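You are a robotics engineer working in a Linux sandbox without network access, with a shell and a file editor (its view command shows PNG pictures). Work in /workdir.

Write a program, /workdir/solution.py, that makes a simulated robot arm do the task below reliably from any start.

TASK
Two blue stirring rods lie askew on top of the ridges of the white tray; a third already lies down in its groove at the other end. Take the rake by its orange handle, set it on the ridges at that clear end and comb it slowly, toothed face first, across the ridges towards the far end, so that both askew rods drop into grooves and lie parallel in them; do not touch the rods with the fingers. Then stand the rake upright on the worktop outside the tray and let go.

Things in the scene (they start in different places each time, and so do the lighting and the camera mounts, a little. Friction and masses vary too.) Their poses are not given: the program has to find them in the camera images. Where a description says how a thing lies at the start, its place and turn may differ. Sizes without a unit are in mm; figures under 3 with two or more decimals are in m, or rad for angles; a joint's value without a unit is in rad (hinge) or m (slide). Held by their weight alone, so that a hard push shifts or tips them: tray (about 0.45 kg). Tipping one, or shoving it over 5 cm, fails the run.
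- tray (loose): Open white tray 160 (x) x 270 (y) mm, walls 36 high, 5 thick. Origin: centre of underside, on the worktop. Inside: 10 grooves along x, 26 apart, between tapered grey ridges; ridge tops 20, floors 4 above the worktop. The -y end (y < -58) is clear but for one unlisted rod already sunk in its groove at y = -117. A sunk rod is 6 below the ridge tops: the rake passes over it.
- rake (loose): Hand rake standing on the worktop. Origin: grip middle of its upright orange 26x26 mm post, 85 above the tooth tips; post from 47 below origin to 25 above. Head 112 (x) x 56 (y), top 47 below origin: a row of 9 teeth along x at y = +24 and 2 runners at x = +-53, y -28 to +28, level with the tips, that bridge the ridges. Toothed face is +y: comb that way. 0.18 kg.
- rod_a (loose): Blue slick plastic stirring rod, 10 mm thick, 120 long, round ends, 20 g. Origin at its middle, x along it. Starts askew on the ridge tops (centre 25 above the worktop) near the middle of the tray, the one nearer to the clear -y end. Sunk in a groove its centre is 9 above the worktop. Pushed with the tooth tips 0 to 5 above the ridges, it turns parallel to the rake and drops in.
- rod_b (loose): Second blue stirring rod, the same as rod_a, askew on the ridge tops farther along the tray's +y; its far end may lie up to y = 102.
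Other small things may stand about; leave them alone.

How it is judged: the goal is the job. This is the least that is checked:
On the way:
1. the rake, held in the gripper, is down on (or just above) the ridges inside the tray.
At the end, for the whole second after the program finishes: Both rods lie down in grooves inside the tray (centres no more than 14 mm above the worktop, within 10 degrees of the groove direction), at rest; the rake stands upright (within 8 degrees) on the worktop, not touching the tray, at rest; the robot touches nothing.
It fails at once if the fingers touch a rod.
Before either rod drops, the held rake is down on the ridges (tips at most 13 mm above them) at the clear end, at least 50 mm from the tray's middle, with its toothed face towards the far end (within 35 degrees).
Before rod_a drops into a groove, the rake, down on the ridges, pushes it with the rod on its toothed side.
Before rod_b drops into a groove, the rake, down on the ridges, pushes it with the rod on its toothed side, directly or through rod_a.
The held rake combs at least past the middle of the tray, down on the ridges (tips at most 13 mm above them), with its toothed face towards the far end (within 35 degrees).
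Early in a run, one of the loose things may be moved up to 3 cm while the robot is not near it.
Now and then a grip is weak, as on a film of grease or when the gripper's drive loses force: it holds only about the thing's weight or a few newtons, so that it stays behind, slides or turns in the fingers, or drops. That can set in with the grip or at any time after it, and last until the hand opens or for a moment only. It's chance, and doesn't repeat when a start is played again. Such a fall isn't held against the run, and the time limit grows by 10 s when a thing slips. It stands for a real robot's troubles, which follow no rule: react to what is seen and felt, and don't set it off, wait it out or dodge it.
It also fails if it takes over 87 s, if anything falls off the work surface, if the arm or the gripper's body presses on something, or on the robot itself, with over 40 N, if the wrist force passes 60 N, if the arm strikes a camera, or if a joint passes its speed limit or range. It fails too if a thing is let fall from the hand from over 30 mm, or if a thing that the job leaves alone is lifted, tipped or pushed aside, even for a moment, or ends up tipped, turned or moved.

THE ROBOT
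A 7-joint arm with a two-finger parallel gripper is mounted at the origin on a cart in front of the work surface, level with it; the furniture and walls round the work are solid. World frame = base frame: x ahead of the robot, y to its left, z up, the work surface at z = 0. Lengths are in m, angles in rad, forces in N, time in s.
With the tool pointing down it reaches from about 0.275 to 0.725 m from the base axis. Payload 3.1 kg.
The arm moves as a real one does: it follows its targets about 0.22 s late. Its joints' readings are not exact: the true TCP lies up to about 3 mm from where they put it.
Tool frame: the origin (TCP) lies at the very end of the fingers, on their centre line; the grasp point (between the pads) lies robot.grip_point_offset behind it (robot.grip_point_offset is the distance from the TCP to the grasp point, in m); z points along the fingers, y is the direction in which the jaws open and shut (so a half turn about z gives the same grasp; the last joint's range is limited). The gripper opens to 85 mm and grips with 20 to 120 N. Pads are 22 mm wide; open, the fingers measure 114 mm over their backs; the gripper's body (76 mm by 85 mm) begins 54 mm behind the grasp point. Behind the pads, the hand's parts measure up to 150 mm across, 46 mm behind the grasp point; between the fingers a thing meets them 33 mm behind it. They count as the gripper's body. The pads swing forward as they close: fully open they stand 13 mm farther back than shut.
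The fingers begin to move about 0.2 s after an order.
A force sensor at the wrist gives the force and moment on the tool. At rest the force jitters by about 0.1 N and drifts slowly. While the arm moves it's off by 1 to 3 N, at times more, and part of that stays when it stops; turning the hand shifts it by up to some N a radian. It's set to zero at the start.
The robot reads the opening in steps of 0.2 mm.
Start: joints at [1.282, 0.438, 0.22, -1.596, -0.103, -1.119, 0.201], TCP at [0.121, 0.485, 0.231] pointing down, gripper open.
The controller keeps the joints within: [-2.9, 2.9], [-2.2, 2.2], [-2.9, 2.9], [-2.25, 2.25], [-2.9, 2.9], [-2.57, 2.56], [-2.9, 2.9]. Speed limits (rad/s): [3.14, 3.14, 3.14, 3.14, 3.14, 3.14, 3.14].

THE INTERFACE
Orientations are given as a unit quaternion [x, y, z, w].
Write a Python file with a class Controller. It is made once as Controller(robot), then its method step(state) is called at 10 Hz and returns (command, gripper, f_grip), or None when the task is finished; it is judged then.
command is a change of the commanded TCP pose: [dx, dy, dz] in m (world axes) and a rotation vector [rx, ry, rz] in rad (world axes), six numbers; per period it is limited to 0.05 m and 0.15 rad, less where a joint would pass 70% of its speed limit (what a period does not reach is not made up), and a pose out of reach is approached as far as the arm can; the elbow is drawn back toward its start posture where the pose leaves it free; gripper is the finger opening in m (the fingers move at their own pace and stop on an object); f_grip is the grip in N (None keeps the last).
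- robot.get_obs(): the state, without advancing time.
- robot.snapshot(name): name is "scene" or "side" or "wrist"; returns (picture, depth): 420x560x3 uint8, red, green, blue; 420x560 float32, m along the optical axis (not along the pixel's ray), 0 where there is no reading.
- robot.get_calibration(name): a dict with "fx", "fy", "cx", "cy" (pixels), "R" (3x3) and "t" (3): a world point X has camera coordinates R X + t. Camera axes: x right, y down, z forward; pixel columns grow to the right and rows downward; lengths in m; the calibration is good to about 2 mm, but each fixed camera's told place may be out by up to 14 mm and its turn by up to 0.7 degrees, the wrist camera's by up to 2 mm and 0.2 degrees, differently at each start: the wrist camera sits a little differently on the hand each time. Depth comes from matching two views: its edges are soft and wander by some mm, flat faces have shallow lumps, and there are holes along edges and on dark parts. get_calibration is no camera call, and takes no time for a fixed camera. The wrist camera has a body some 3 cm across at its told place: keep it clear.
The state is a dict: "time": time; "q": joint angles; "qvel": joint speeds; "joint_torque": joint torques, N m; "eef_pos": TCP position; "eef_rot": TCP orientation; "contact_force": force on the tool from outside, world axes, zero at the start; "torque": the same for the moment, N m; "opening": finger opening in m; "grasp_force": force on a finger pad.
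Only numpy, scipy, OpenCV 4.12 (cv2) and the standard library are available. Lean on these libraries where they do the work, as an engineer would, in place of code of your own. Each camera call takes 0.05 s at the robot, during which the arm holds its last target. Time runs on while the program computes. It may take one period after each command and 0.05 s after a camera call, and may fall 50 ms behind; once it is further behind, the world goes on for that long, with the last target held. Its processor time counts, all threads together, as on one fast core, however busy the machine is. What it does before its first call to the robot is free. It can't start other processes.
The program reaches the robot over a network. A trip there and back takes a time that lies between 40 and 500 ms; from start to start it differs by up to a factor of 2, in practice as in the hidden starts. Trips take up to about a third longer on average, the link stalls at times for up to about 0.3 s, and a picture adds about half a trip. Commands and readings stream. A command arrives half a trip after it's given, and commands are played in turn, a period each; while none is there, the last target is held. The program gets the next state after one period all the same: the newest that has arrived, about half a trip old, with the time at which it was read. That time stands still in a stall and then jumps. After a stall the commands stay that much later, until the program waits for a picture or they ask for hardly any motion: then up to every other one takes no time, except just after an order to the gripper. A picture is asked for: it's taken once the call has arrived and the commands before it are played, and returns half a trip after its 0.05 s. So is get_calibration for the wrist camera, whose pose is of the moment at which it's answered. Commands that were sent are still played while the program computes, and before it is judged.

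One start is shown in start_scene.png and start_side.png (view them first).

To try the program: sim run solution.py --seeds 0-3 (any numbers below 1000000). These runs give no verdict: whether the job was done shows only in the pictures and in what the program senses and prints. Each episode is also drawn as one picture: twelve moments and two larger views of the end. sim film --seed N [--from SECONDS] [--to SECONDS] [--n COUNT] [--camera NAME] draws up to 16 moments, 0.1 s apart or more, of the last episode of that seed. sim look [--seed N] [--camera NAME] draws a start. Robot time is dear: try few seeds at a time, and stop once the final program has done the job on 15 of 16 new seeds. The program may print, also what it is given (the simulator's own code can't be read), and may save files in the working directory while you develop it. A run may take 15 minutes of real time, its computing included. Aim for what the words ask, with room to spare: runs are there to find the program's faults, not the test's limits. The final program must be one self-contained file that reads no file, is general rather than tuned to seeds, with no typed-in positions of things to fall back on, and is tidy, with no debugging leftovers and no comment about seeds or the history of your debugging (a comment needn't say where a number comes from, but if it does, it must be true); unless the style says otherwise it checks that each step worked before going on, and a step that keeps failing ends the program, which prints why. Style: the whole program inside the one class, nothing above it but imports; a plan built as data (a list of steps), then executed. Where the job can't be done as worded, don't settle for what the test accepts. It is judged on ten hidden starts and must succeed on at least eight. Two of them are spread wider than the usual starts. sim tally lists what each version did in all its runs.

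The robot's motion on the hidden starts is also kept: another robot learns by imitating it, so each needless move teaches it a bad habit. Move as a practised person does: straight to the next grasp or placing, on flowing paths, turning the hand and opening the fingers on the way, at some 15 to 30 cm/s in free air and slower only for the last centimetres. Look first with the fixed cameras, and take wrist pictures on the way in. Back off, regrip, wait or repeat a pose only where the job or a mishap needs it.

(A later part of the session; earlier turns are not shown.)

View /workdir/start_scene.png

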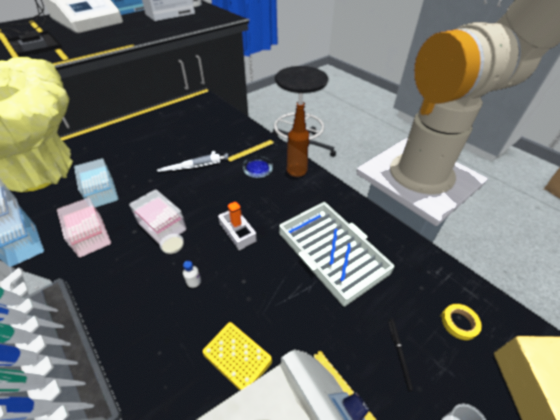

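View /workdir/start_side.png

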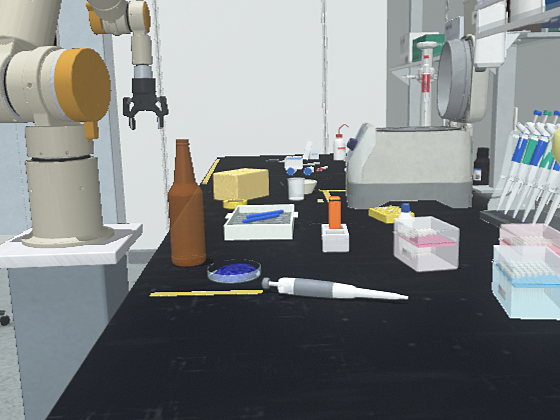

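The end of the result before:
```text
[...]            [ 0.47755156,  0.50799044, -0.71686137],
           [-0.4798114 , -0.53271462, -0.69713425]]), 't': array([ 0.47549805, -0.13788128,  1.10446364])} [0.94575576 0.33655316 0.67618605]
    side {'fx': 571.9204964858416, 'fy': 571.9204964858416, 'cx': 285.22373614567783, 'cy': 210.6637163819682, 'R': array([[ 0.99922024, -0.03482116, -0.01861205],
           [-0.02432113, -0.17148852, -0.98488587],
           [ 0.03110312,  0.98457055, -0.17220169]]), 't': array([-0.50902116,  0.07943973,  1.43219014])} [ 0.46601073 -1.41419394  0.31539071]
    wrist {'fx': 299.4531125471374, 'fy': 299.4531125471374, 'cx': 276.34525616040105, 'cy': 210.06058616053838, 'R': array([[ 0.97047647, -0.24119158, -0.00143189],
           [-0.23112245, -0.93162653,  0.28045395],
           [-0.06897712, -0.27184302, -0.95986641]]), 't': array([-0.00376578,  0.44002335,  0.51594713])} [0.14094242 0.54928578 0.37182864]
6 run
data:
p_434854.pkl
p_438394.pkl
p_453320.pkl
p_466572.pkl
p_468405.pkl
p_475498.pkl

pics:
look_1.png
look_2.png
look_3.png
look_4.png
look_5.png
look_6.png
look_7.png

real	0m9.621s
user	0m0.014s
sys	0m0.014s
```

```bash
cd /workdir; i=0; for n in 434854 466572 453320 438394 468405 475498; do mv data/p_$n.pkl data/s$i.pkl; i=$((i+1)); done
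cat > viz.py <<'E'
import numpy as np, pickle, cv2
def cloud(dep,c):
    v,u=np.mgrid[:420,:560]
    P=np.stack([(u-c['cx'])/c['fx']*dep,(v-c['cy'])/c['fy']*dep,dep],-1)
    return (P-c['t'])@c['R']
def top(d,n,res=.002):
    im,dep=d[n];P=cloud(dep,d[n+'_c']);m=(dep>0)&(P[...,2]<.5)&(P[...,2]>-.05)
    p=P[m];col=im[m];o=np.argsort(p[:,2]);p=p[o];col=col[o]
    W=int(1.3/res);H=int(1./res)
    A=np.zeros((H,W,3),np.uint8)+np.uint8([60,0,60]);Z=np.zeros((H,W))
    r=((1-p[:,0])/res).astype(int);cc=((.65-p[:,1])/res).astype(int);k=(r>=0)&(r<H)&(cc>=0)&(cc<W)
    for a in (0,1):
      for b in (0,1):
        A[np.minimum(r[k]+a,H-1),np.minimum(cc[k]+b,W-1)]=col[k][:,::-1];Z[np.minimum(r[k]+a,H-1),np.minimum(cc[k]+b,W-1)]=p[k,2]+.03
    return A,cv2.applyColorMap(np.clip(Z/.2*255,0,255).astype(np.uint8),cv2.COLORMAP_TURBO)
if __name__=='__main__':
  R=[]
  for s in (0,1,4):
    d=pickle.load(open(f'data/s{s}.pkl','rb'))
    R.append(np.hstack(top(d,'scene')+top(d,'side')[1:]))
  cv2.imwrite('m.png',np.vstack(R))
  d=pickle.load(open(f'data/s0.pkl','rb'))
  cv2.imwrite('m2.png',np.hstack([cv2.resize(d['scene'][0][150:350,180:400,::-1],None,fx=4,fy=4,interpolation=cv2.INTER_CUBIC),cv2.resize(d['side'][0][130:330,160:380,::-1],None,fx=4,fy=4,interpolation=cv2.INTER_CUBIC)]))
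E
python3 viz.py
```

View /workdir/m.png

View /workdir/m2.png

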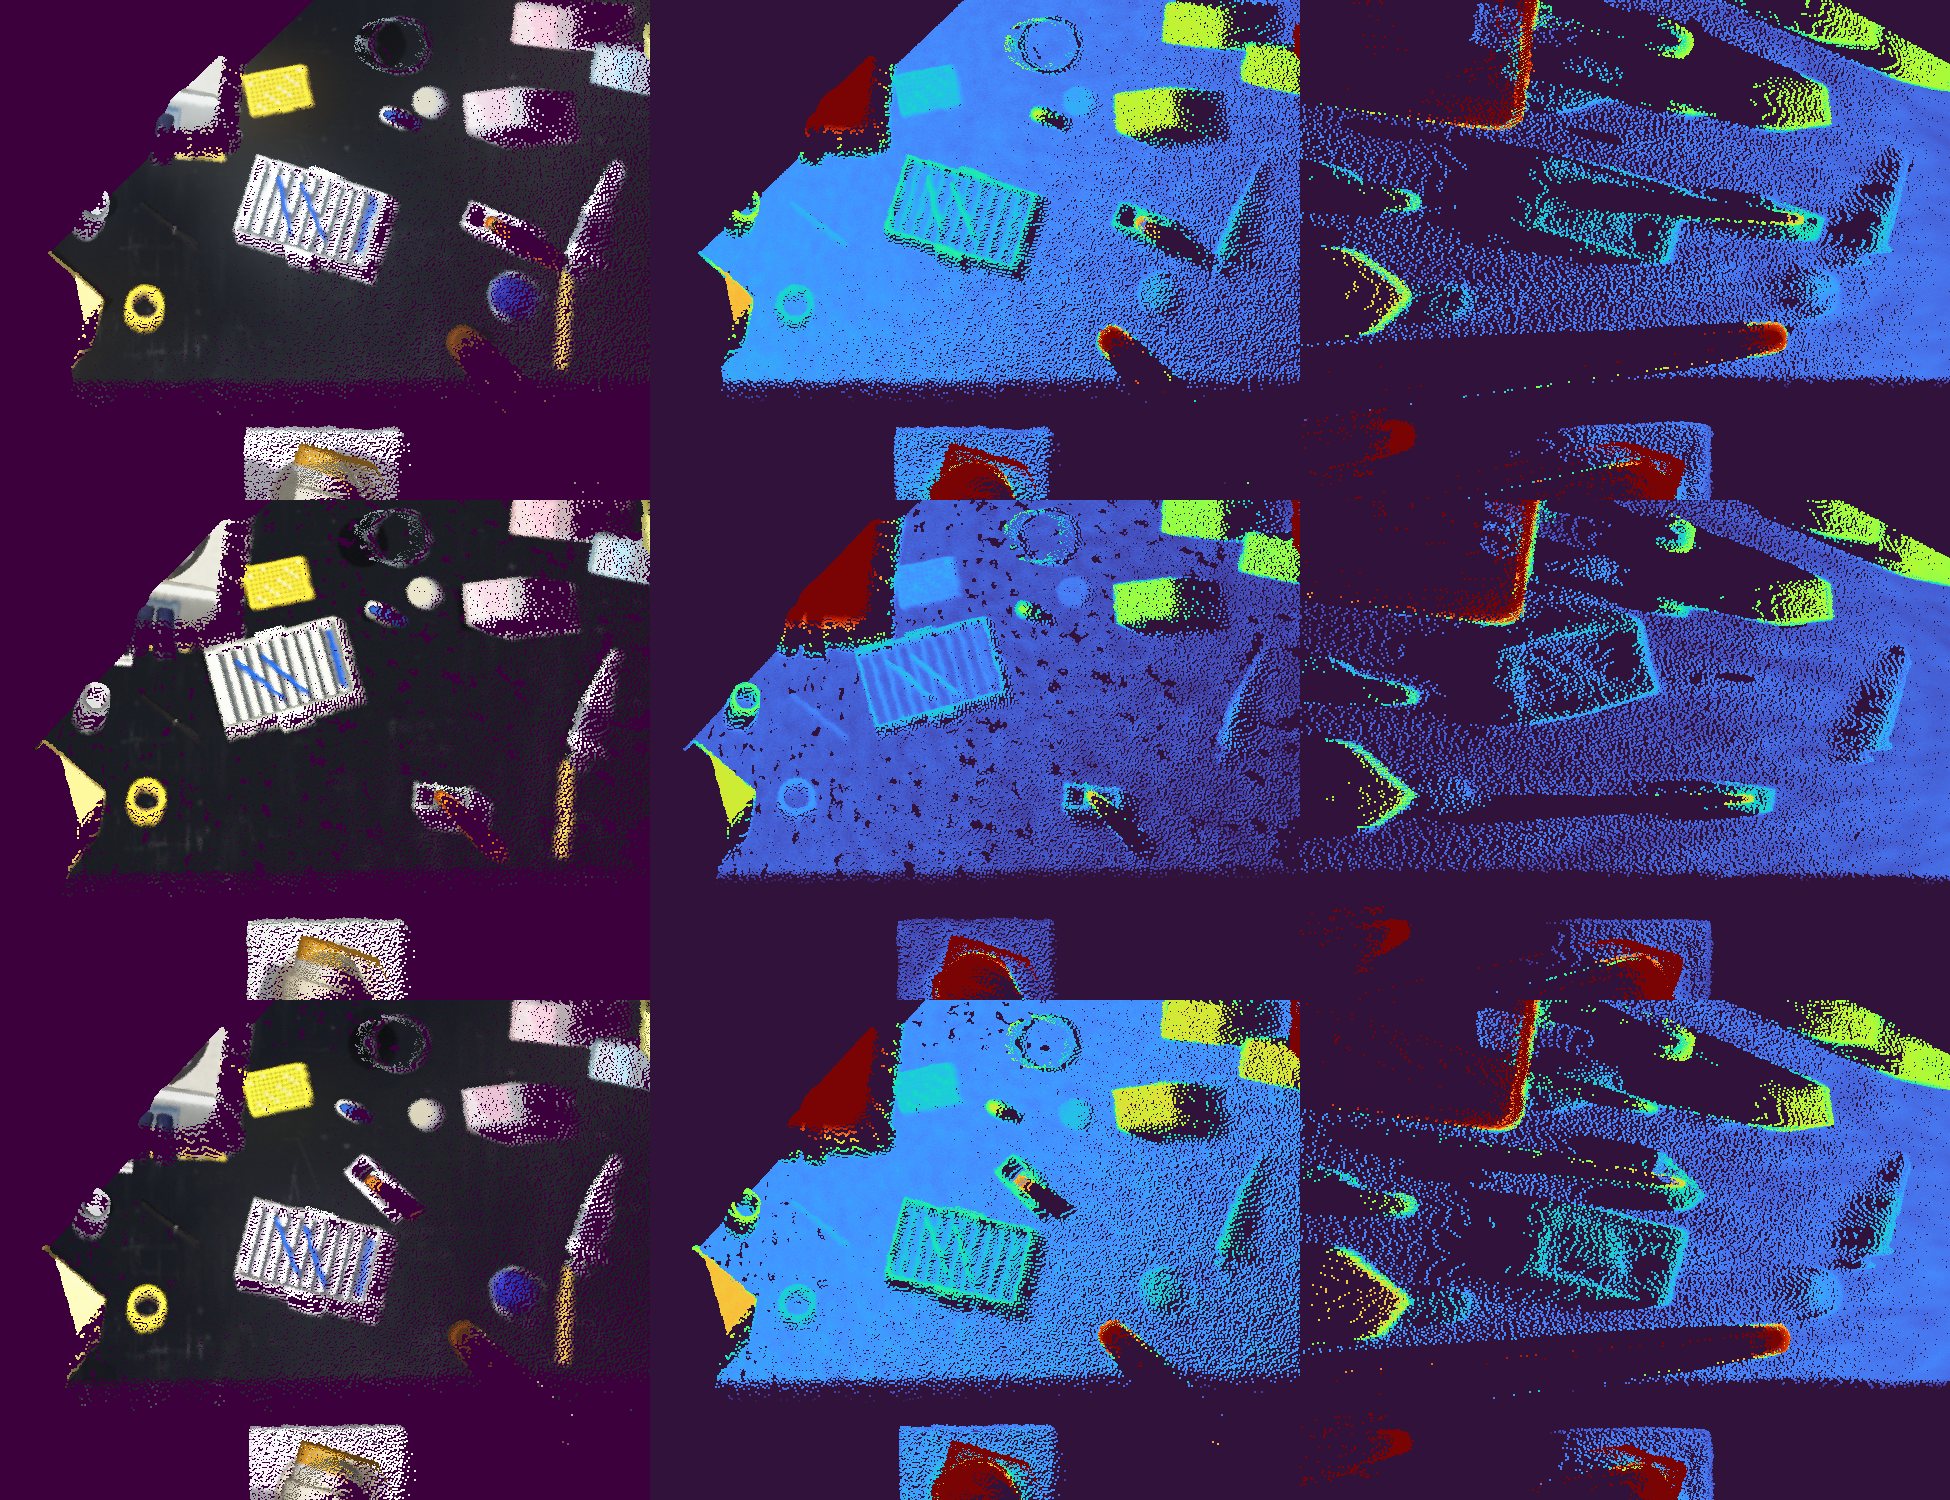

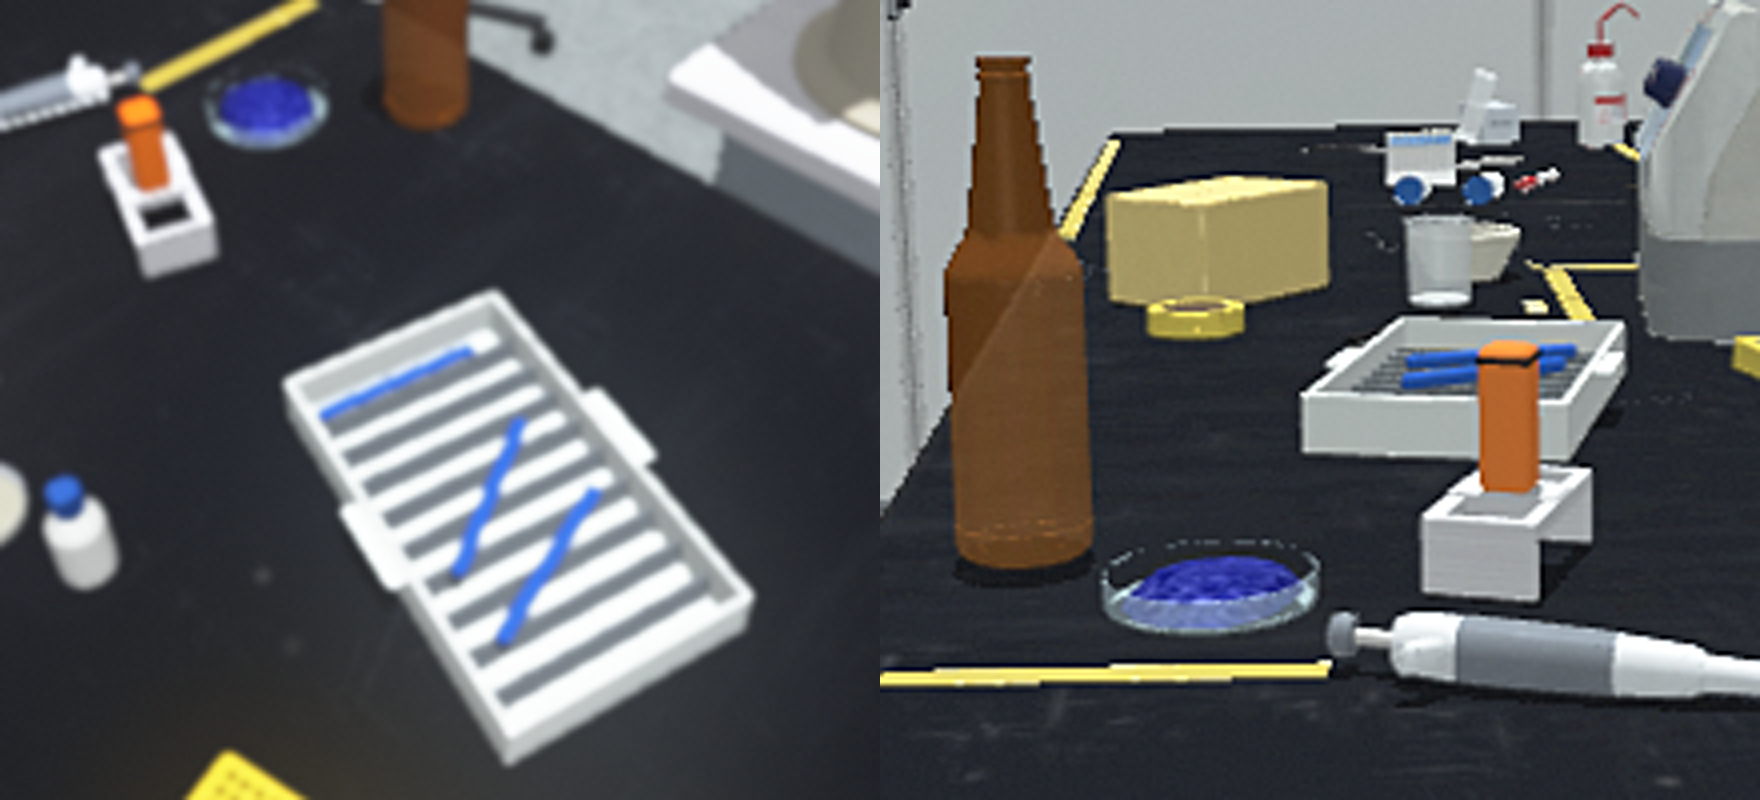

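```bash
cd /workdir; cat > probe2.py <<'E'
import numpy as np, pickle, time, os
from scipy.spatial.transform import Rotation as Rot
class Controller:
    def __init__(s, robot):
        s.r=robot; s.g=s.run(); s.log=[]; s.pics=[]; s.op=.085
    def step(s, st):
        s.st=st
        o=next(s.g,None)
        s.log.append((st,s.p.copy(),s.yaw))
        if o is None: pickle.dump((s.log,s.pics),open('/workdir/data/probe2.pkl','wb'))
        return o
    def go(s,p,yaw,T,lin=False):
        p0,y0=s.p.copy(),s.yaw; n=int(T*10)
        for i in range(1,n+1):
            u=i/n
            if not lin: u=u*u*(3-2*u)
            q=p0+(np.array(p)-p0)*u; y=y0+(yaw-y0)*u
            c=np.r_[q-s.p,0,0,y-s.yaw]; s.p,s.yaw=q,y
            yield c,s.op,40
    def wait(s,n):
        for i in range(n): yield np.zeros(6),s.op,40
    def pic(s,n='wrist'):
        t0=s.r.get_obs()['time']; im=s.r.snapshot(n); o=s.r.get_obs(); c=s.r.get_calibration(n); o2=s.r.get_obs()
        print(n,t0,o['time'],o2['time'])
        s.pics.append((n,im,c,o,o2))
    def run(s):
        s.p=s.st['eef_pos'].copy(); R=Rot.from_quat(s.st['eef_rot']).as_matrix(); s.yaw=np.arctan2(R[1,0],R[0,0])
        yield from s.go([.48,0,.2],0,2.5); s.pic()
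        yield from s.wait(5); s.pic()
        yield from s.go([.54,-.33,.18],-1.9,2); s.pic()
        yield from s.wait(5); s.pic()
        yield from s.go([.46,-.15,.16],-1.9,1.5); yield from s.wait(3);s.pic()
        yield from s.go([.6,-.3,.15],-.3,1.5); yield from s.wait(3);s.pic()
        yield from s.go([.49,-.31,.15],-.3,1.); yield from s.wait(3);s.pic()
        yield from s.go([.40,-.31+.13,.15],-.3,1.); yield from s.wait(3);s.pic()
E
sim run probe2.py --seeds 0; python3 -c "
import pickle,cv2,numpy as np
from scipy.spatial.transform import Rotation as Rot
np.set_printoptions(precision=4,suppress=True,linewidth=200)
L,P=pickle.load(open('data/probe2.pkl','rb'))
for st,p,y in L[:72]: print(round(st['time'],3),p,(st['eef_pos']-p)*1000,st['contact_force'].round(1),st['q'].round(2),Rot.from_quat(st['eef_rot']).as_matrix()[:2,2])
I=[p[1][0][...,::-1] for p in P]
cv2.imwrite('m.png',np.vstack([np.hstack([I[1],I[3],I[4]]),np.hstack(I[5:8])]))
for n,im,c,o,o2 in P:
  R=Rot.from_quat(o2['eef_rot']).as_matrix(); print(R.T@(-c['R'].T@c['t']-o2['eef_pos']),o['eef_pos']-o2['eef_pos'])
"
```

View /workdir/m.png

```text
seed 0: ran (17.88 s)
  peaks (forces smoothed over 0.04 s; joint_speed as a share of its limit): {'wrist_N': 0.93, 'joint_speed': 0.45}
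  printed:
    wrist 2.3833 2.775 2.9917
    wrist 3.5 3.875 4.1083
    wrist 6.075 6.4917 6.7
    wrist 7.175 7.5917 7.8167
    wrist 9.6 10.0167 10.2167
    wrist 12.025 12.3917 12.6167
    wrist 13.9167 14.275 14.5167
    wrist 15.825 16.1917 16.4833
seed 0 drawn, picture: /workdir/pics/film_7_0.png
1 run
0.0 [0.1216 0.4801 0.2293] [-1.6822  2.2534  0.1373] [0. 0. 0.] [ 1.28  0.44  0.22 -1.6  -0.1  -1.12  0.2 ] [-0.002  -0.0058]
0.0 [0.1265 0.4736 0.2289] [-6.5445  8.7668  0.5342] [0. 0. 0.] [ 1.28  0.44  0.22 -1.6  -0.1  -1.12  0.2 ] [-0.002  -0.0058]
0.1 [0.1342 0.4632 0.2282] [-14.2628  19.144    1.1696] [ 0.1 -0.2  0.1] [ 1.28  0.44  0.22 -1.6  -0.1  -1.12  0.2 ] [-0.0019 -0.0059]
0.192 [0.1446 0.4492 0.2274] [-24.5957  33.054    2.0433] [0.2 0.  0.2] [ 1.28  0.44  0.22 -1.6  -0.1  -1.12  0.2 ] [-0.0019 -0.0058]
0.267 [0.1574 0.4322 0.2263] [-37.4022  50.1538   3.1671] [ 0.  -0.3 -0.1] [ 1.28  0.44  0.22 -1.6  -0.1  -1.12  0.2 ] [-0.0019 -0.0057]
0.4 [0.1722 0.4123 0.2251] [-50.7927  69.5562   5.7647] [-0.6  0.5  0.6] [ 1.28  0.43  0.22 -1.6  -0.1  -1.12  0.2 ] [ 0.0002 -0.0027]
0.508 [0.1888 0.3901 0.2238] [-62.2422  85.8939   7.0108] [-0.6  0.6 -0.3] [ 1.28  0.43  0.21 -1.62 -0.1  -1.11  0.2 ] [ 0.0003 -0.0009]
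0.592 [0.207  0.3658 0.2223] [-74.4055 102.7694   7.9943] [-1.2  0.8 -0.8] [ 1.27  0.42  0.19 -1.63 -0.09 -1.1   0.2 ] [ 0.0004 -0.0012]
0.675 [0.2263 0.3398 0.2207] [-86.3767 119.6403   9.0887] [-1.4  1.   0.3] [ 1.26  0.41  0.18 -1.65 -0.08 -1.09  0.21] [ 0.0003 -0.0005]
0.8 [0.2467 0.3125 0.219 ] [-92.0291 128.2655   9.7788] [-0.8  0.8 -0.4] [ 1.24  0.39  0.15 -1.69 -0.07 -1.07  0.21] [ 0.0005 -0.0003]
0.892 [0.2677 0.2844 0.2173] [-100.1957  139.7794   10.6216] [-0.5 -0.3 -0.9] [ 1.22  0.37  0.13 -1.72 -0.05 -1.06  0.21] [ 0.0007 -0.0003]
1.0 [0.2892 0.2556 0.2156] [-104.6093  146.2223   11.2022] [ 0.1  0.6 -0.7] [ 1.19  0.36  0.09 -1.75 -0.04 -1.04  0.21] [0.0009 0.    ]
1.083 [0.3108 0.2267 0.2138] [-111.7607  156.1631   11.9326] [-0.2  1.3  0.4] [ 1.17  0.34  0.07 -1.78 -0.03 -1.02  0.2 ] [0.001  0.0002]
1.183 [0.3322 0.198  0.2121] [-114.615   160.3794   12.3068] [ 0.4 -0.2  0.1] [ 1.13  0.33  0.04 -1.81 -0.01 -1.01  0.19] [0.0011 0.0004]
1.292 [0.3533 0.1698 0.2103] [-114.2849  160.2906   12.3844] [-0.9 -0.4 -0.1] [ 1.08  0.32 -0.   -1.83 -0.   -0.99  0.18] [0.0011 0.0007]
1.408 [0.3736 0.1425 0.2087] [-110.6215  155.6398   12.1355] [ 0.1  1.2 -0.6] [ 1.02  0.31 -0.04 -1.85  0.01 -0.98  0.16] [0.0011 0.0009]
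1.492 [0.393  0.1166 0.2071] [-112.4815  158.24     12.4189] [ 0.7  0.7 -0.2] [ 0.96  0.31 -0.06 -1.86  0.02 -0.97  0.15] [0.0011 0.0014]
1.592 [0.4111 0.0923 0.2056] [-108.8306  154.6994   14.2536] [0.2 1.1 1.2] [ 0.9   0.31 -0.09 -1.86  0.04 -0.96  0.12] [0.0046 0.0057]
1.683 [0.4277 0.07   0.2043] [-107.9115  149.059    13.2775] [-0.4 -0.6 -0.7] [ 0.83  0.32 -0.11 -1.86  0.05 -0.96  0.1 ] [0.0021 0.0032]
1.783 [0.4426 0.0502 0.2031] [-102.6483  140.3895   12.2754] [-1.5  0.3 -0.6] [ 0.75  0.34 -0.13 -1.85  0.06 -0.96  0.08] [0.0006 0.0021]
1.892 [0.4553 0.0331 0.202 ] [-92.4077 128.4536  11.6386] [ 1.7 -0.2  0.3] [ 0.67  0.36 -0.15 -1.83  0.07 -0.96  0.06] [0.0031 0.0033]
1.992 [0.4657 0.0192 0.2012] [-81.785  116.6204  10.874 ] [1.1 0.2 0.1] [ 0.59  0.38 -0.16 -1.8   0.07 -0.96  0.05] [0.0073 0.0046]
2.1 [0.4735 0.0088 0.2005] [-69.739   99.7681   9.8263] [ 0.3 -0.5  0.7] [ 0.51  0.41 -0.16 -1.76  0.08 -0.97  0.04] [0.0071 0.0035]
2.2 [0.4783 0.0023 0.2001] [-57.5954  82.799    8.8164] [-0.5 -0.6  0. ] [ 0.44  0.44 -0.16 -1.73  0.08 -0.98  0.03] [0.0072 0.0025]
2.267 [0.48 0.   0.2 ] [-48.8869  69.5421   8.2849] [ 0.6 -0.1  0.7] [ 0.4   0.45 -0.16 -1.71  0.08 -0.98  0.03] [0.0076 0.0011]
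2.383 [0.48 0.   0.2 ] [-32.9025  46.1049   7.0644] [ 0.2 -1.4 -0.7] [ 0.34  0.48 -0.16 -1.67  0.08 -1.    0.03] [ 0.0076 -0.0002]
3.125 [0.48 0.   0.2 ] [0.8894 3.3643 2.0971] [ 0.8 -0.3 -0.2] [ 0.19  0.54 -0.11 -1.58  0.06 -1.03  0.07] [0.0006 0.0005]
3.225 [0.48 0.   0.2 ] [1.0448 3.1889 1.9963] [ 0.8 -0.7 -0.1] [ 0.19  0.54 -0.11 -1.58  0.06 -1.03  0.07] [0.0003 0.0003]
3.317 [0.48 0.   0.2 ] [1.1248 3.0322 1.9425] [ 0.7 -0.8 -0.1] [ 0.19  0.54 -0.11 -1.58  0.06 -1.03  0.07] [0.0002 0.0002]
3.417 [0.48 0.   0.2 ] [1.5309 2.9092 1.8033] [ 0.6 -0.6  0.1] [ 0.19  0.54 -0.1  -1.58  0.06 -1.03  0.07] [ 0.0001 -0.0002]
3.5 [ 0.4804 -0.0024  0.1999] [1.6899 5.4062 1.5527] [ 0.6 -0.2 -0.1] [ 0.18  0.54 -0.1  -1.58  0.06 -1.03  0.07] [-0.0003 -0.0002]
4.2 [ 0.4817 -0.0092  0.1994] [-0.6727 11.9148  2.4209] [ 0.5 -0.4  0. ] [ 0.16  0.52 -0.06 -1.59  0.03 -1.03  0.09] [-0.0009 -0.0001]
4.283 [ 0.4836 -0.02    0.1988] [-2.5692 22.7747  3.0765] [ 0.6 -0.5 -0.4] [ 0.16  0.52 -0.06 -1.59  0.03 -1.03  0.09] [-0.0007 -0.0001]
4.408 [ 0.4862 -0.0343  0.1979] [-5.0843 37.0707  3.9567] [ 0.6 -0.3 -0. ] [ 0.16  0.52 -0.06 -1.59  0.03 -1.03  0.09] [-0.0004 -0.0001]
4.508 [ 0.4894 -0.0516  0.1969] [-8.0116 53.6884  4.9671] [ 0.7 -0.6 -0.2] [ 0.16  0.52 -0.06 -1.6   0.03 -1.03  0.09] [-0.0002 -0.    ]
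4.608 [ 0.493  -0.0713  0.1957] [-11.2752  71.2788   6.0243] [0.6 0.2 0.1] [ 0.15  0.52 -0.05 -1.6   0.03 -1.03  0.1 ] [-0.0002  0.0003]
4.717 [ 0.4969 -0.093   0.1944] [-15.2289  86.5717   7.3368] [ 0.3 -0.5  0. ] [ 0.14  0.52 -0.05 -1.6   0.03 -1.03  0.13] [-0.0003  0.0003]
4.808 [ 0.5011 -0.1162  0.193 ] [-16.7915 101.8577   9.4246] [ 0.4 -0.8  0.1] [ 0.12  0.52 -0.05 -1.59  0.03 -1.03  0.16] [0.0037 0.0004]
4.908 [ 0.5055 -0.1403  0.1915] [-16.9976 113.186   10.4871] [ 1.5 -0.6  0.1] [ 0.1   0.53 -0.06 -1.58  0.03 -1.03  0.2 ] [ 0.0075 -0.0018]
5.008 [ 0.51  -0.165  0.19 ] [-18.4697 121.8742  10.9175] [ 1.2 -0.9 -0. ] [ 0.07  0.54 -0.07 -1.56  0.04 -1.03  0.26] [ 0.0075 -0.002 ]
5.092 [ 0.5145 -0.1897  0.1885] [-20.1679 131.3283  11.4185] [-0.  -0.3 -1.1] [ 0.04  0.56 -0.08 -1.54  0.04 -1.04  0.31] [ 0.0071 -0.0021]
5.2 [ 0.5189 -0.2138  0.187 ] [-20.4387 133.4668  11.4721] [ 0.6 -1.7 -1. ] [ 0.    0.58 -0.09 -1.51  0.05 -1.05  0.38] [ 0.0067 -0.0023]
5.308 [ 0.5231 -0.237   0.1856] [-20.2093 132.5627  11.322 ] [ 0.9 -1.8 -1.1] [-0.04  0.6  -0.1  -1.48  0.06 -1.06  0.47] [ 0.0062 -0.0025]
5.417 [ 0.527  -0.2587  0.1843] [-19.4861 128.7566  10.9782] [-0.1 -0.2 -1.4] [-0.08  0.63 -0.11 -1.43  0.07 -1.08  0.56] [ 0.0057 -0.0027]
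5.5 [ 0.5306 -0.2784  0.1831] [-19.4019 128.2812  10.8519] [-0.7 -1.7  0. ] [-0.12  0.65 -0.11 -1.4   0.08 -1.09  0.64] [ 0.0053 -0.0029]
5.608 [ 0.5338 -0.2957  0.1821] [-17.7661 119.037   10.145 ] [ 0.4 -0.6  0.3] [-0.16  0.68 -0.12 -1.35  0.08 -1.11  0.74] [ 0.0048 -0.003 ]
5.708 [ 0.5364 -0.31    0.1812] [-16.0482 109.1228   9.3939] [ 0.8 -2.5  1. ] [-0.2   0.71 -0.12 -1.3   0.09 -1.13  0.84] [ 0.0043 -0.0032]
5.808 [ 0.5383 -0.3208  0.1806] [-14.1388  96.1284   8.5569] [ 0.9 -1.2  0.4] [-0.24  0.74 -0.12 -1.24  0.09 -1.15  0.94] [ 0.0036 -0.0039]
5.908 [ 0.5396 -0.3276  0.1801] [-12.4967  79.4388   7.9364] [ 0.3 -2.2  0.5] [-0.28  0.77 -0.12 -1.19  0.09 -1.18  1.03] [ 0.003  -0.0052]
6.008 [ 0.54 -0.33  0.18] [-9.0972 62.5842  6.434 ] [ 0.2 -0.6  0.5] [-0.32  0.8  -0.11 -1.14  0.09 -1.2   1.12] [ 0.0041 -0.002 ]
6.075 [ 0.54 -0.33  0.18] [-6.8052 50.705   5.3922] [-0.1 -0.6  0.3] [-0.34  0.82 -0.11 -1.11  0.08 -1.21  1.18] [ 0.0041 -0.0013]
6.792 [ 0.54 -0.33  0.18] [1.4241 3.3068 2.0989] [-0.3 -1.  -0.1] [-0.44  0.88 -0.04 -0.98  0.03 -1.28  1.42] [ 0.0009 -0.0003]
6.875 [ 0.54 -0.33  0.18] [1.4378 3.215  1.9908] [-0.5 -1.2 -0.1] [-0.44  0.88 -0.04 -0.98  0.03 -1.28  1.43] [ 0.0005 -0.0002]
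7.0 [ 0.54 -0.33  0.18] [1.3863 3.0024 1.9269] [-0.5 -0.7 -0.1] [-0.44  0.88 -0.04 -0.98  0.03 -1.28  1.43] [ 0.0002 -0.0001]
7.092 [ 0.54 -0.33  0.18] [1.7572 2.6534 1.6727] [-0.8 -0.8  0.1] [-0.44  0.88 -0.03 -0.98  0.03 -1.28  1.43] [ 0.0001 -0.0005]
7.175 [ 0.539  -0.3277  0.1797] [3.4128 0.0964 1.0524] [-0.3 -0.9  0.2] [-0.45  0.88 -0.03 -0.98  0.02 -1.28  1.43] [-0.0002 -0.0001]
7.908 [ 0.5361 -0.3213  0.179 ] [ 5.029  -5.9656  2.7922] [-0.1 -1.2 -0.2] [-0.47  0.85  0.03 -1.01 -0.03 -1.28  1.46] [-0.0005  0.0002]
8.017 [ 0.5317 -0.3113  0.1779] [  9.5218 -15.9187   3.9177] [-0.  -1.3 -0. ] [-0.47  0.85  0.03 -1.01 -0.03 -1.28  1.46] [-0.0003  0.0001]
8.117 [ 0.526  -0.2984  0.1765] [ 15.264  -28.7945   5.3616] [-0.1 -1.1 -0.1] [-0.47  0.85  0.03 -1.01 -0.03 -1.28  1.46] [-0.0002  0.    ]
8.2 [ 0.5193 -0.2833  0.1748] [ 21.7476 -43.528    6.8796] [-0.  -1.4 -0.1] [-0.47  0.85  0.04 -1.02 -0.03 -1.27  1.46] [-0.0001 -0.0002]
8.325 [ 0.5118 -0.2666  0.173 ] [ 27.5736 -57.1712   8.1802] [ 0.2 -2.3  0.3] [-0.47  0.84  0.04 -1.04 -0.03 -1.26  1.47] [0.0003 0.0001]
8.408 [ 0.504 -0.249  0.171] [ 31.9283 -72.0257   9.6895] [-0.3 -1.9  0.1] [-0.47  0.83  0.04 -1.06 -0.03 -1.25  1.47] [0.0003 0.0002]
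8.517 [ 0.496 -0.231  0.169] [ 35.1445 -82.5806  11.0127] [-0.7 -1.6 -0.1] [-0.47  0.81  0.04 -1.11 -0.03 -1.23  1.48] [ 0.0003 -0.0006]
8.625 [ 0.4882 -0.2134  0.167 ] [ 38.7216 -87.0663  11.6198] [ 0.1 -2.7 -0.7] [-0.45  0.78  0.04 -1.16 -0.03 -1.2   1.5 ] [ 0.0006 -0.0014]
8.717 [ 0.4807 -0.1967  0.1652] [ 40.7611 -90.9788  12.3307] [ 0.1 -2.   0.9] [-0.43  0.76  0.04 -1.21 -0.03 -1.17  1.51] [ 0.0002 -0.0027]
8.825 [ 0.474  -0.1816  0.1635] [ 40.1109 -88.8407  12.4238] [-0.3 -1.3 -1.2] [-0.41  0.73  0.03 -1.28 -0.03 -1.13  1.53] [ 0.0005 -0.0029]
8.9 [ 0.4683 -0.1687  0.1621] [ 40.4409 -88.8509  12.6373] [-0.3 -2.2 -0.4] [-0.39  0.71  0.03 -1.32 -0.02 -1.11  1.55] [ 0.0008 -0.003 ]
8.983 [ 0.4639 -0.1587  0.161 ] [ 38.8362 -84.4459  12.3842] [-0.5 -1.8  0.8] [-0.36  0.69  0.02 -1.37 -0.02 -1.08  1.56] [ 0.001  -0.0029]
9.108 [ 0.461  -0.1523  0.1603] [ 32.5782 -69.762   10.9661] [-0.9 -1.7 -0. ] [-0.33  0.65  0.01 -1.44 -0.01 -1.04  1.59] [ 0.0016 -0.0032]
9.217 [ 0.46 -0.15  0.16] [ 26.1527 -54.8436   9.5048] [-0.7 -2.2 -0.5] [-0.3   0.63  0.01 -1.5  -0.01 -1.01  1.61] [ 0.0018 -0.003 ]
9.325 [ 0.46 -0.15  0.16] [ 19.3273 -39.2339   7.8854] [ 0.2 -1.1 -0.1] [-0.27  0.61  0.   -1.55 -0.   -0.98  1.63] [ 0.0023 -0.0032]
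9.392 [ 0.46 -0.15  0.16] [ 15.3135 -30.1446   6.9166] [-1.2 -1.3  0.3] [-0.25  0.6   0.   -1.57 -0.   -0.97  1.65] [ 0.0023 -0.0031]
[ 0.0692  0.0041 -0.1428] [-0.0029  0.002   0.0012]
[ 0.0692  0.0041 -0.1428] [-0.0005 -0.     -0.0004]
[ 0.0692  0.0041 -0.1428] [-0.0011  0.0018 -0.0002]
[ 0.0692  0.0041 -0.1428] [-0.0002  0.0001 -0.0001]
[ 0.0692  0.0041 -0.1428] [-0.0001 -0.0007  0.    ]
[ 0.0692  0.0042 -0.1429] [-0.0002 -0.0009  0.0005]
[ 0.0692  0.0041 -0.1428] [ 0.0009  0.0008 -0.0001]
[ 0.0692  0.0042 -0.1429] [ 0.0004 -0.0006  0.0001]
```

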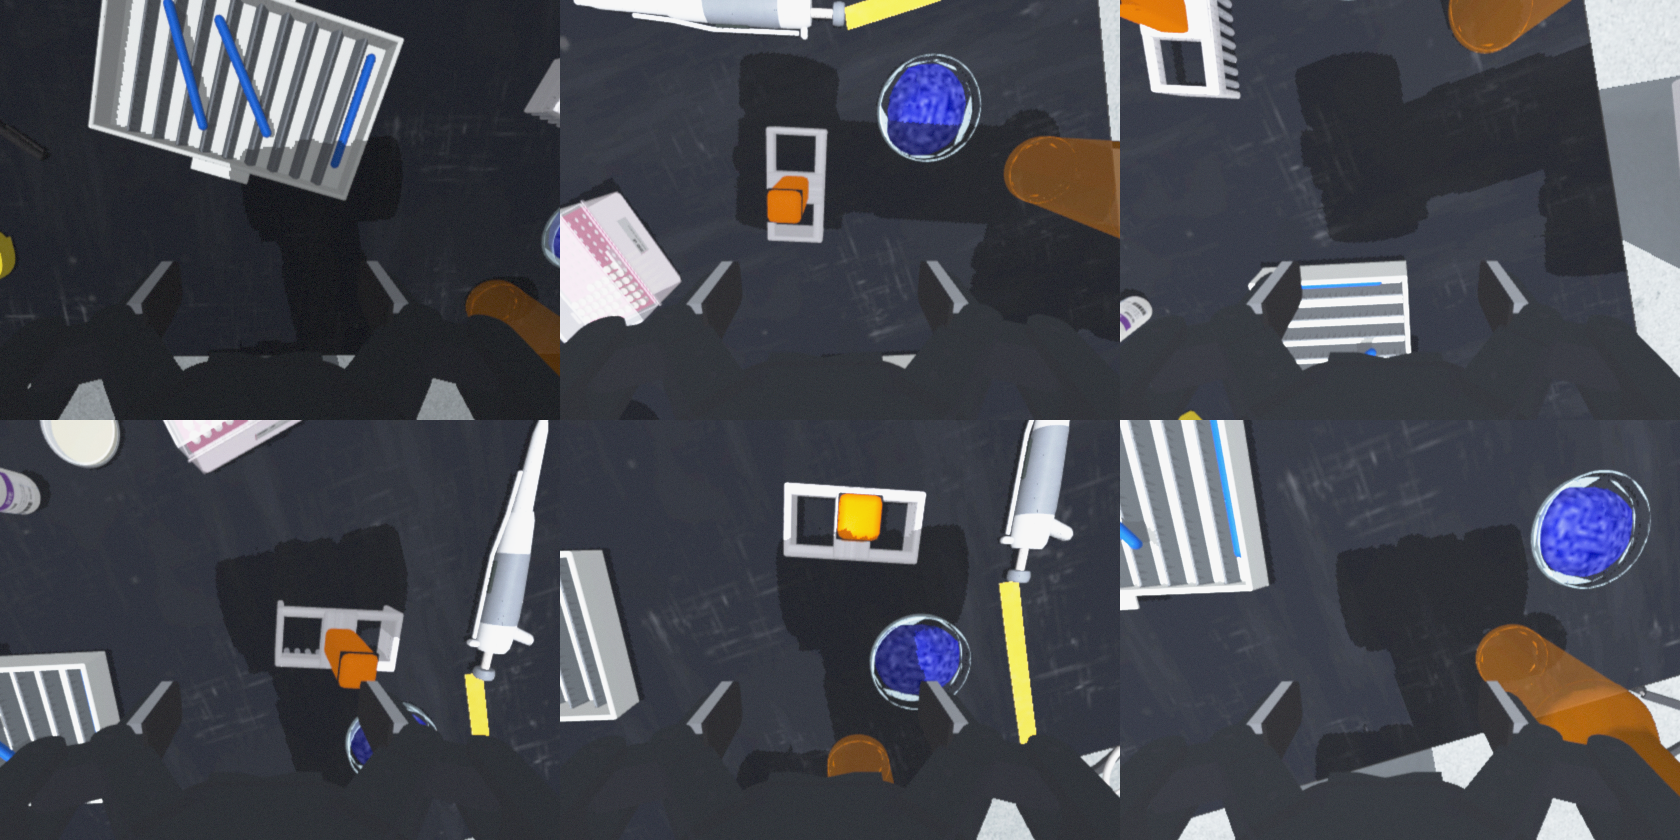

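```bash
cd /workdir; cat > v2.py <<'E'
import pickle,cv2,numpy as np
from viz import cloud
L,P=pickle.load(open('data/probe2.pkl','rb'))
rows=[]
for k,(u,v) in ((4,(70,60)),(5,(335,235)),(6,(295,100)),(1,(300,110))):
  n,(im,dep),c,o,o2=P[k]; X=cloud(dep,c)
  z=cv2.applyColorMap(np.clip((X[...,2]+.01)/(.13 if k!=1 else .055)*255,0,255).astype(np.uint8),cv2.COLORMAP_TURBO); z[dep==0]=0
  u0=max(u-80,0);v0=max(v-60,0)
  rows.append(np.vstack([cv2.resize(a[v0:v0+120,u0:u0+160],None,fx=3,fy=3,interpolation=cv2.INTER_NEAREST) for a in (im[...,::-1],z)]))
  h=cv2.cvtColor(im,cv2.COLOR_RGB2HSV)
  m=(h[...,2]<70)&(dep>0)&(abs(X[...,2])<.01); print(k,np.percentile(X[m][:,2],[5,50,95]),np.linalg.lstsq(np.c_[X[m][:,:2]-X[m][:,:2].mean(0),np.ones(m.sum())],X[m][:,2])[0])
  m=(h[...,0]<30)&(h[...,1]>180)&(h[...,2]>130)&(dep>0)&(X[...,2]>.1)&(X[...,2]<.12)&(X[...,0]>.5)
  if m.sum(): print(np.median(X[m],0),np.median(h[m],0))
cv2.imwrite('m.png',np.hstack(rows))
R=[]
for s in range(6):
  d=pickle.load(open(f'data/s{s}.pkl','rb')); col=[]
  for n in ('scene','side'):
    im,dep=d[n];X=cloud(dep,d[n+'_c']);h=cv2.cvtColor(im,cv2.COLOR_RGB2HSV)
    m=(h[...,0]<18)&(h[...,1]>150)&(h[...,2]>150)&(X[...,2]<.13)&(X[...,2]>.03)&(X[...,0]>.35)&(X[...,0]<.8)&(abs(X[...,1])<.5)
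    v,u=np.nonzero(m);u=int(np.median(u));v=int(np.median(v))+10;print(s,n,np.median(X[m],0).round(3),np.median(h[m],0))
    col.append(cv2.resize(im[v-40:v+40,u-40:u+40,::-1],None,fx=4,fy=4,interpolation=cv2.INTER_NEAREST))
    z=cv2.applyColorMap(np.clip((dep-np.median(dep[m])+.1)/.2*255,0,255).astype(np.uint8),cv2.COLORMAP_TURBO); z[dep==0]=0
    col.append(cv2.resize(z[v-40:v+40,u-40:u+40],None,fx=4,fy=4,interpolation=cv2.INTER_NEAREST))
  R.append(np.vstack(col))
cv2.imwrite('m2.png',np.hstack(R))
E
python3 v2.py
```

View /workdir/m.png

View /workdir/m2.png

```text
4 [-0.00167305 -0.00011226  0.00146634] [ 0.00520022 -0.0023408  -0.00011377]
[ 0.56758556 -0.32793788  0.1008568 ] [ 15. 239. 207.]
5 [-0.00201376 -0.00050619  0.00099548] [-0.00014386  0.00358386 -0.00049099]
[ 0.57198057 -0.34939572  0.10878274] [ 15. 241. 203.]
6 [-0.00117384  0.00052752  0.00215846] [0.00246933 0.00348877 0.0005299 ]
[ 0.56570445 -0.35135229  0.11001548] [ 25. 245. 247.]
1 [0.00018123 0.00191461 0.00387641] [0.0040126  0.00355338 0.00196996]
0 scene [ 0.559 -0.325  0.085] [ 12. 210. 205.]
0 side [ 0.561 -0.348  0.068] [ 12. 193. 180.]
1 scene [ 0.413 -0.227  0.066] [ 12. 230. 184.]
1 side [ 0.404 -0.248  0.063] [ 12. 192. 224.]
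2 scene [ 0.64  -0.231  0.065] [ 13. 230. 239.]
2 side [ 0.643 -0.256  0.072] [ 12. 192. 218.]
3 scene [ 0.423 -0.186  0.076] [ 11. 228. 156.]
3 side [ 0.42  -0.196  0.054] [ 11. 193. 169.]
4 scene [ 0.643 -0.087  0.104] [ 10. 209. 156.]
4 side [ 0.632 -0.11   0.069] [ 11. 179. 155.]
5 scene [ 0.637 -0.198  0.116] [ 14. 227. 248.]
5 side [ 0.615 -0.212  0.078] [ 11. 197. 189.]
```

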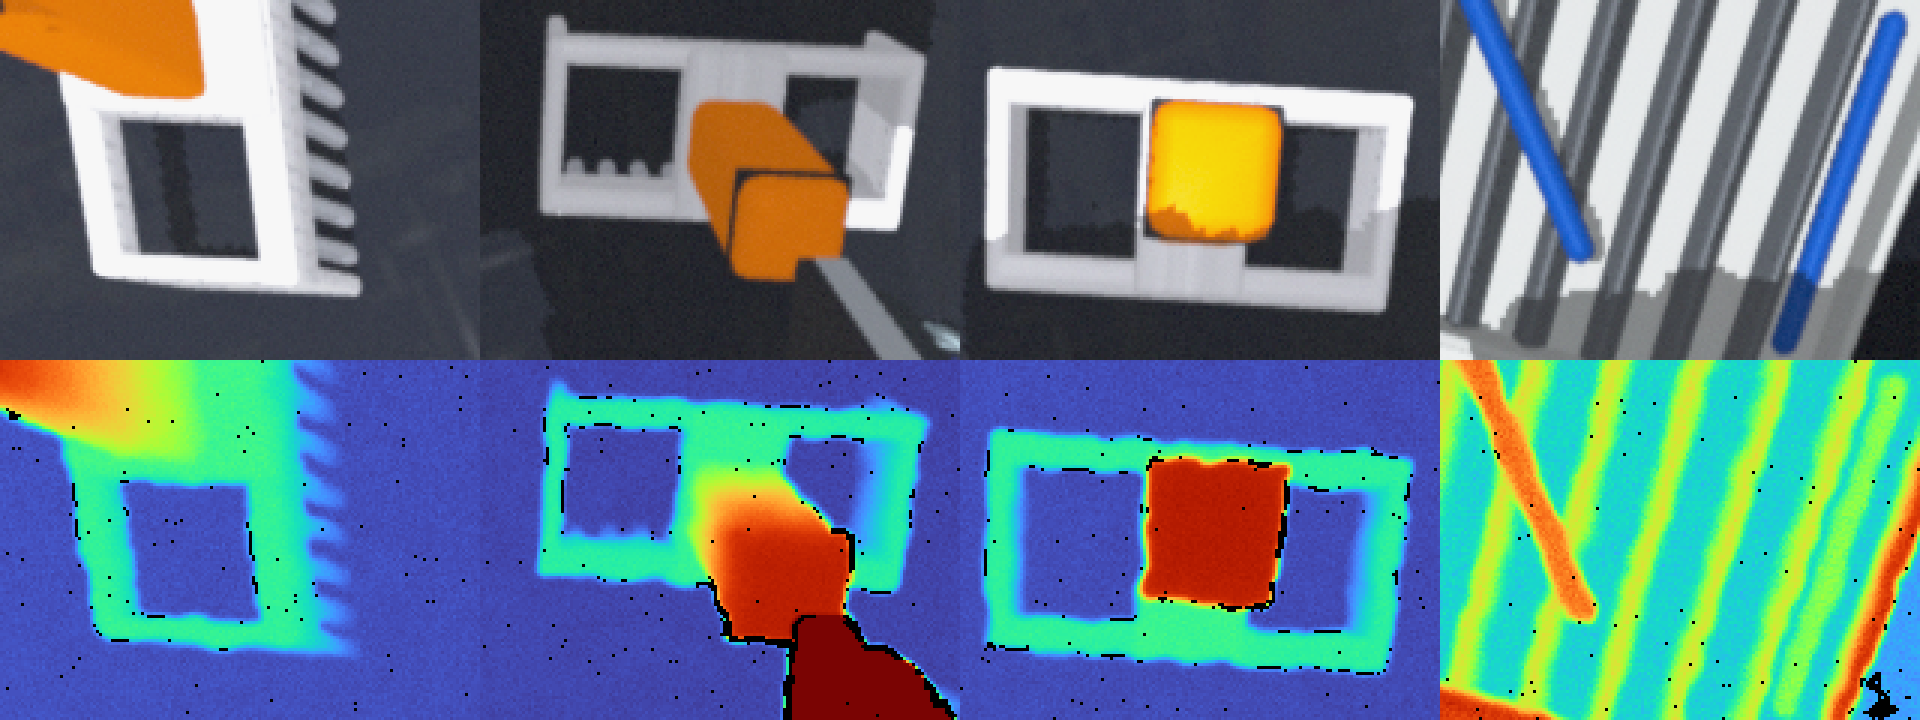

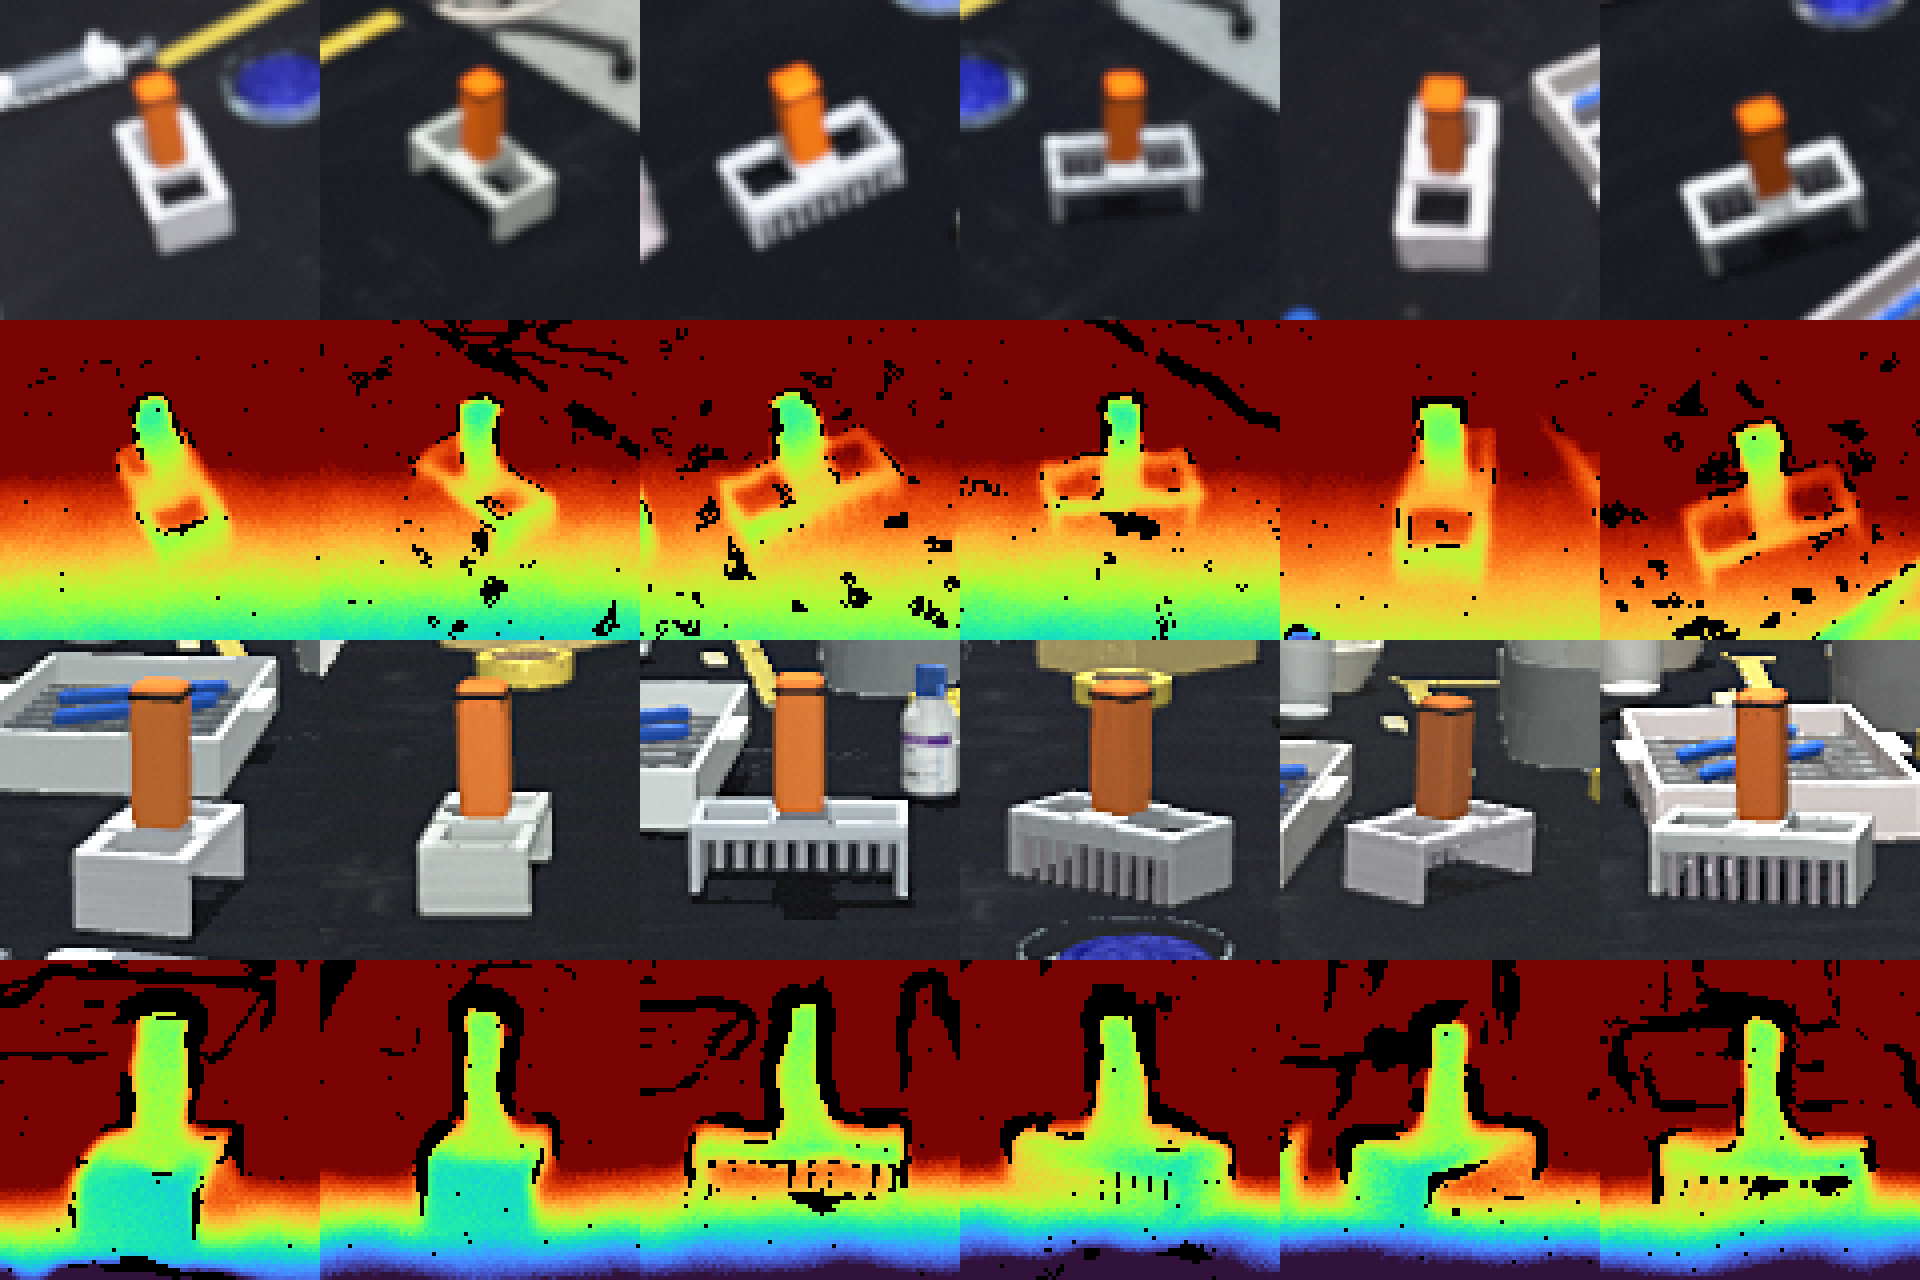

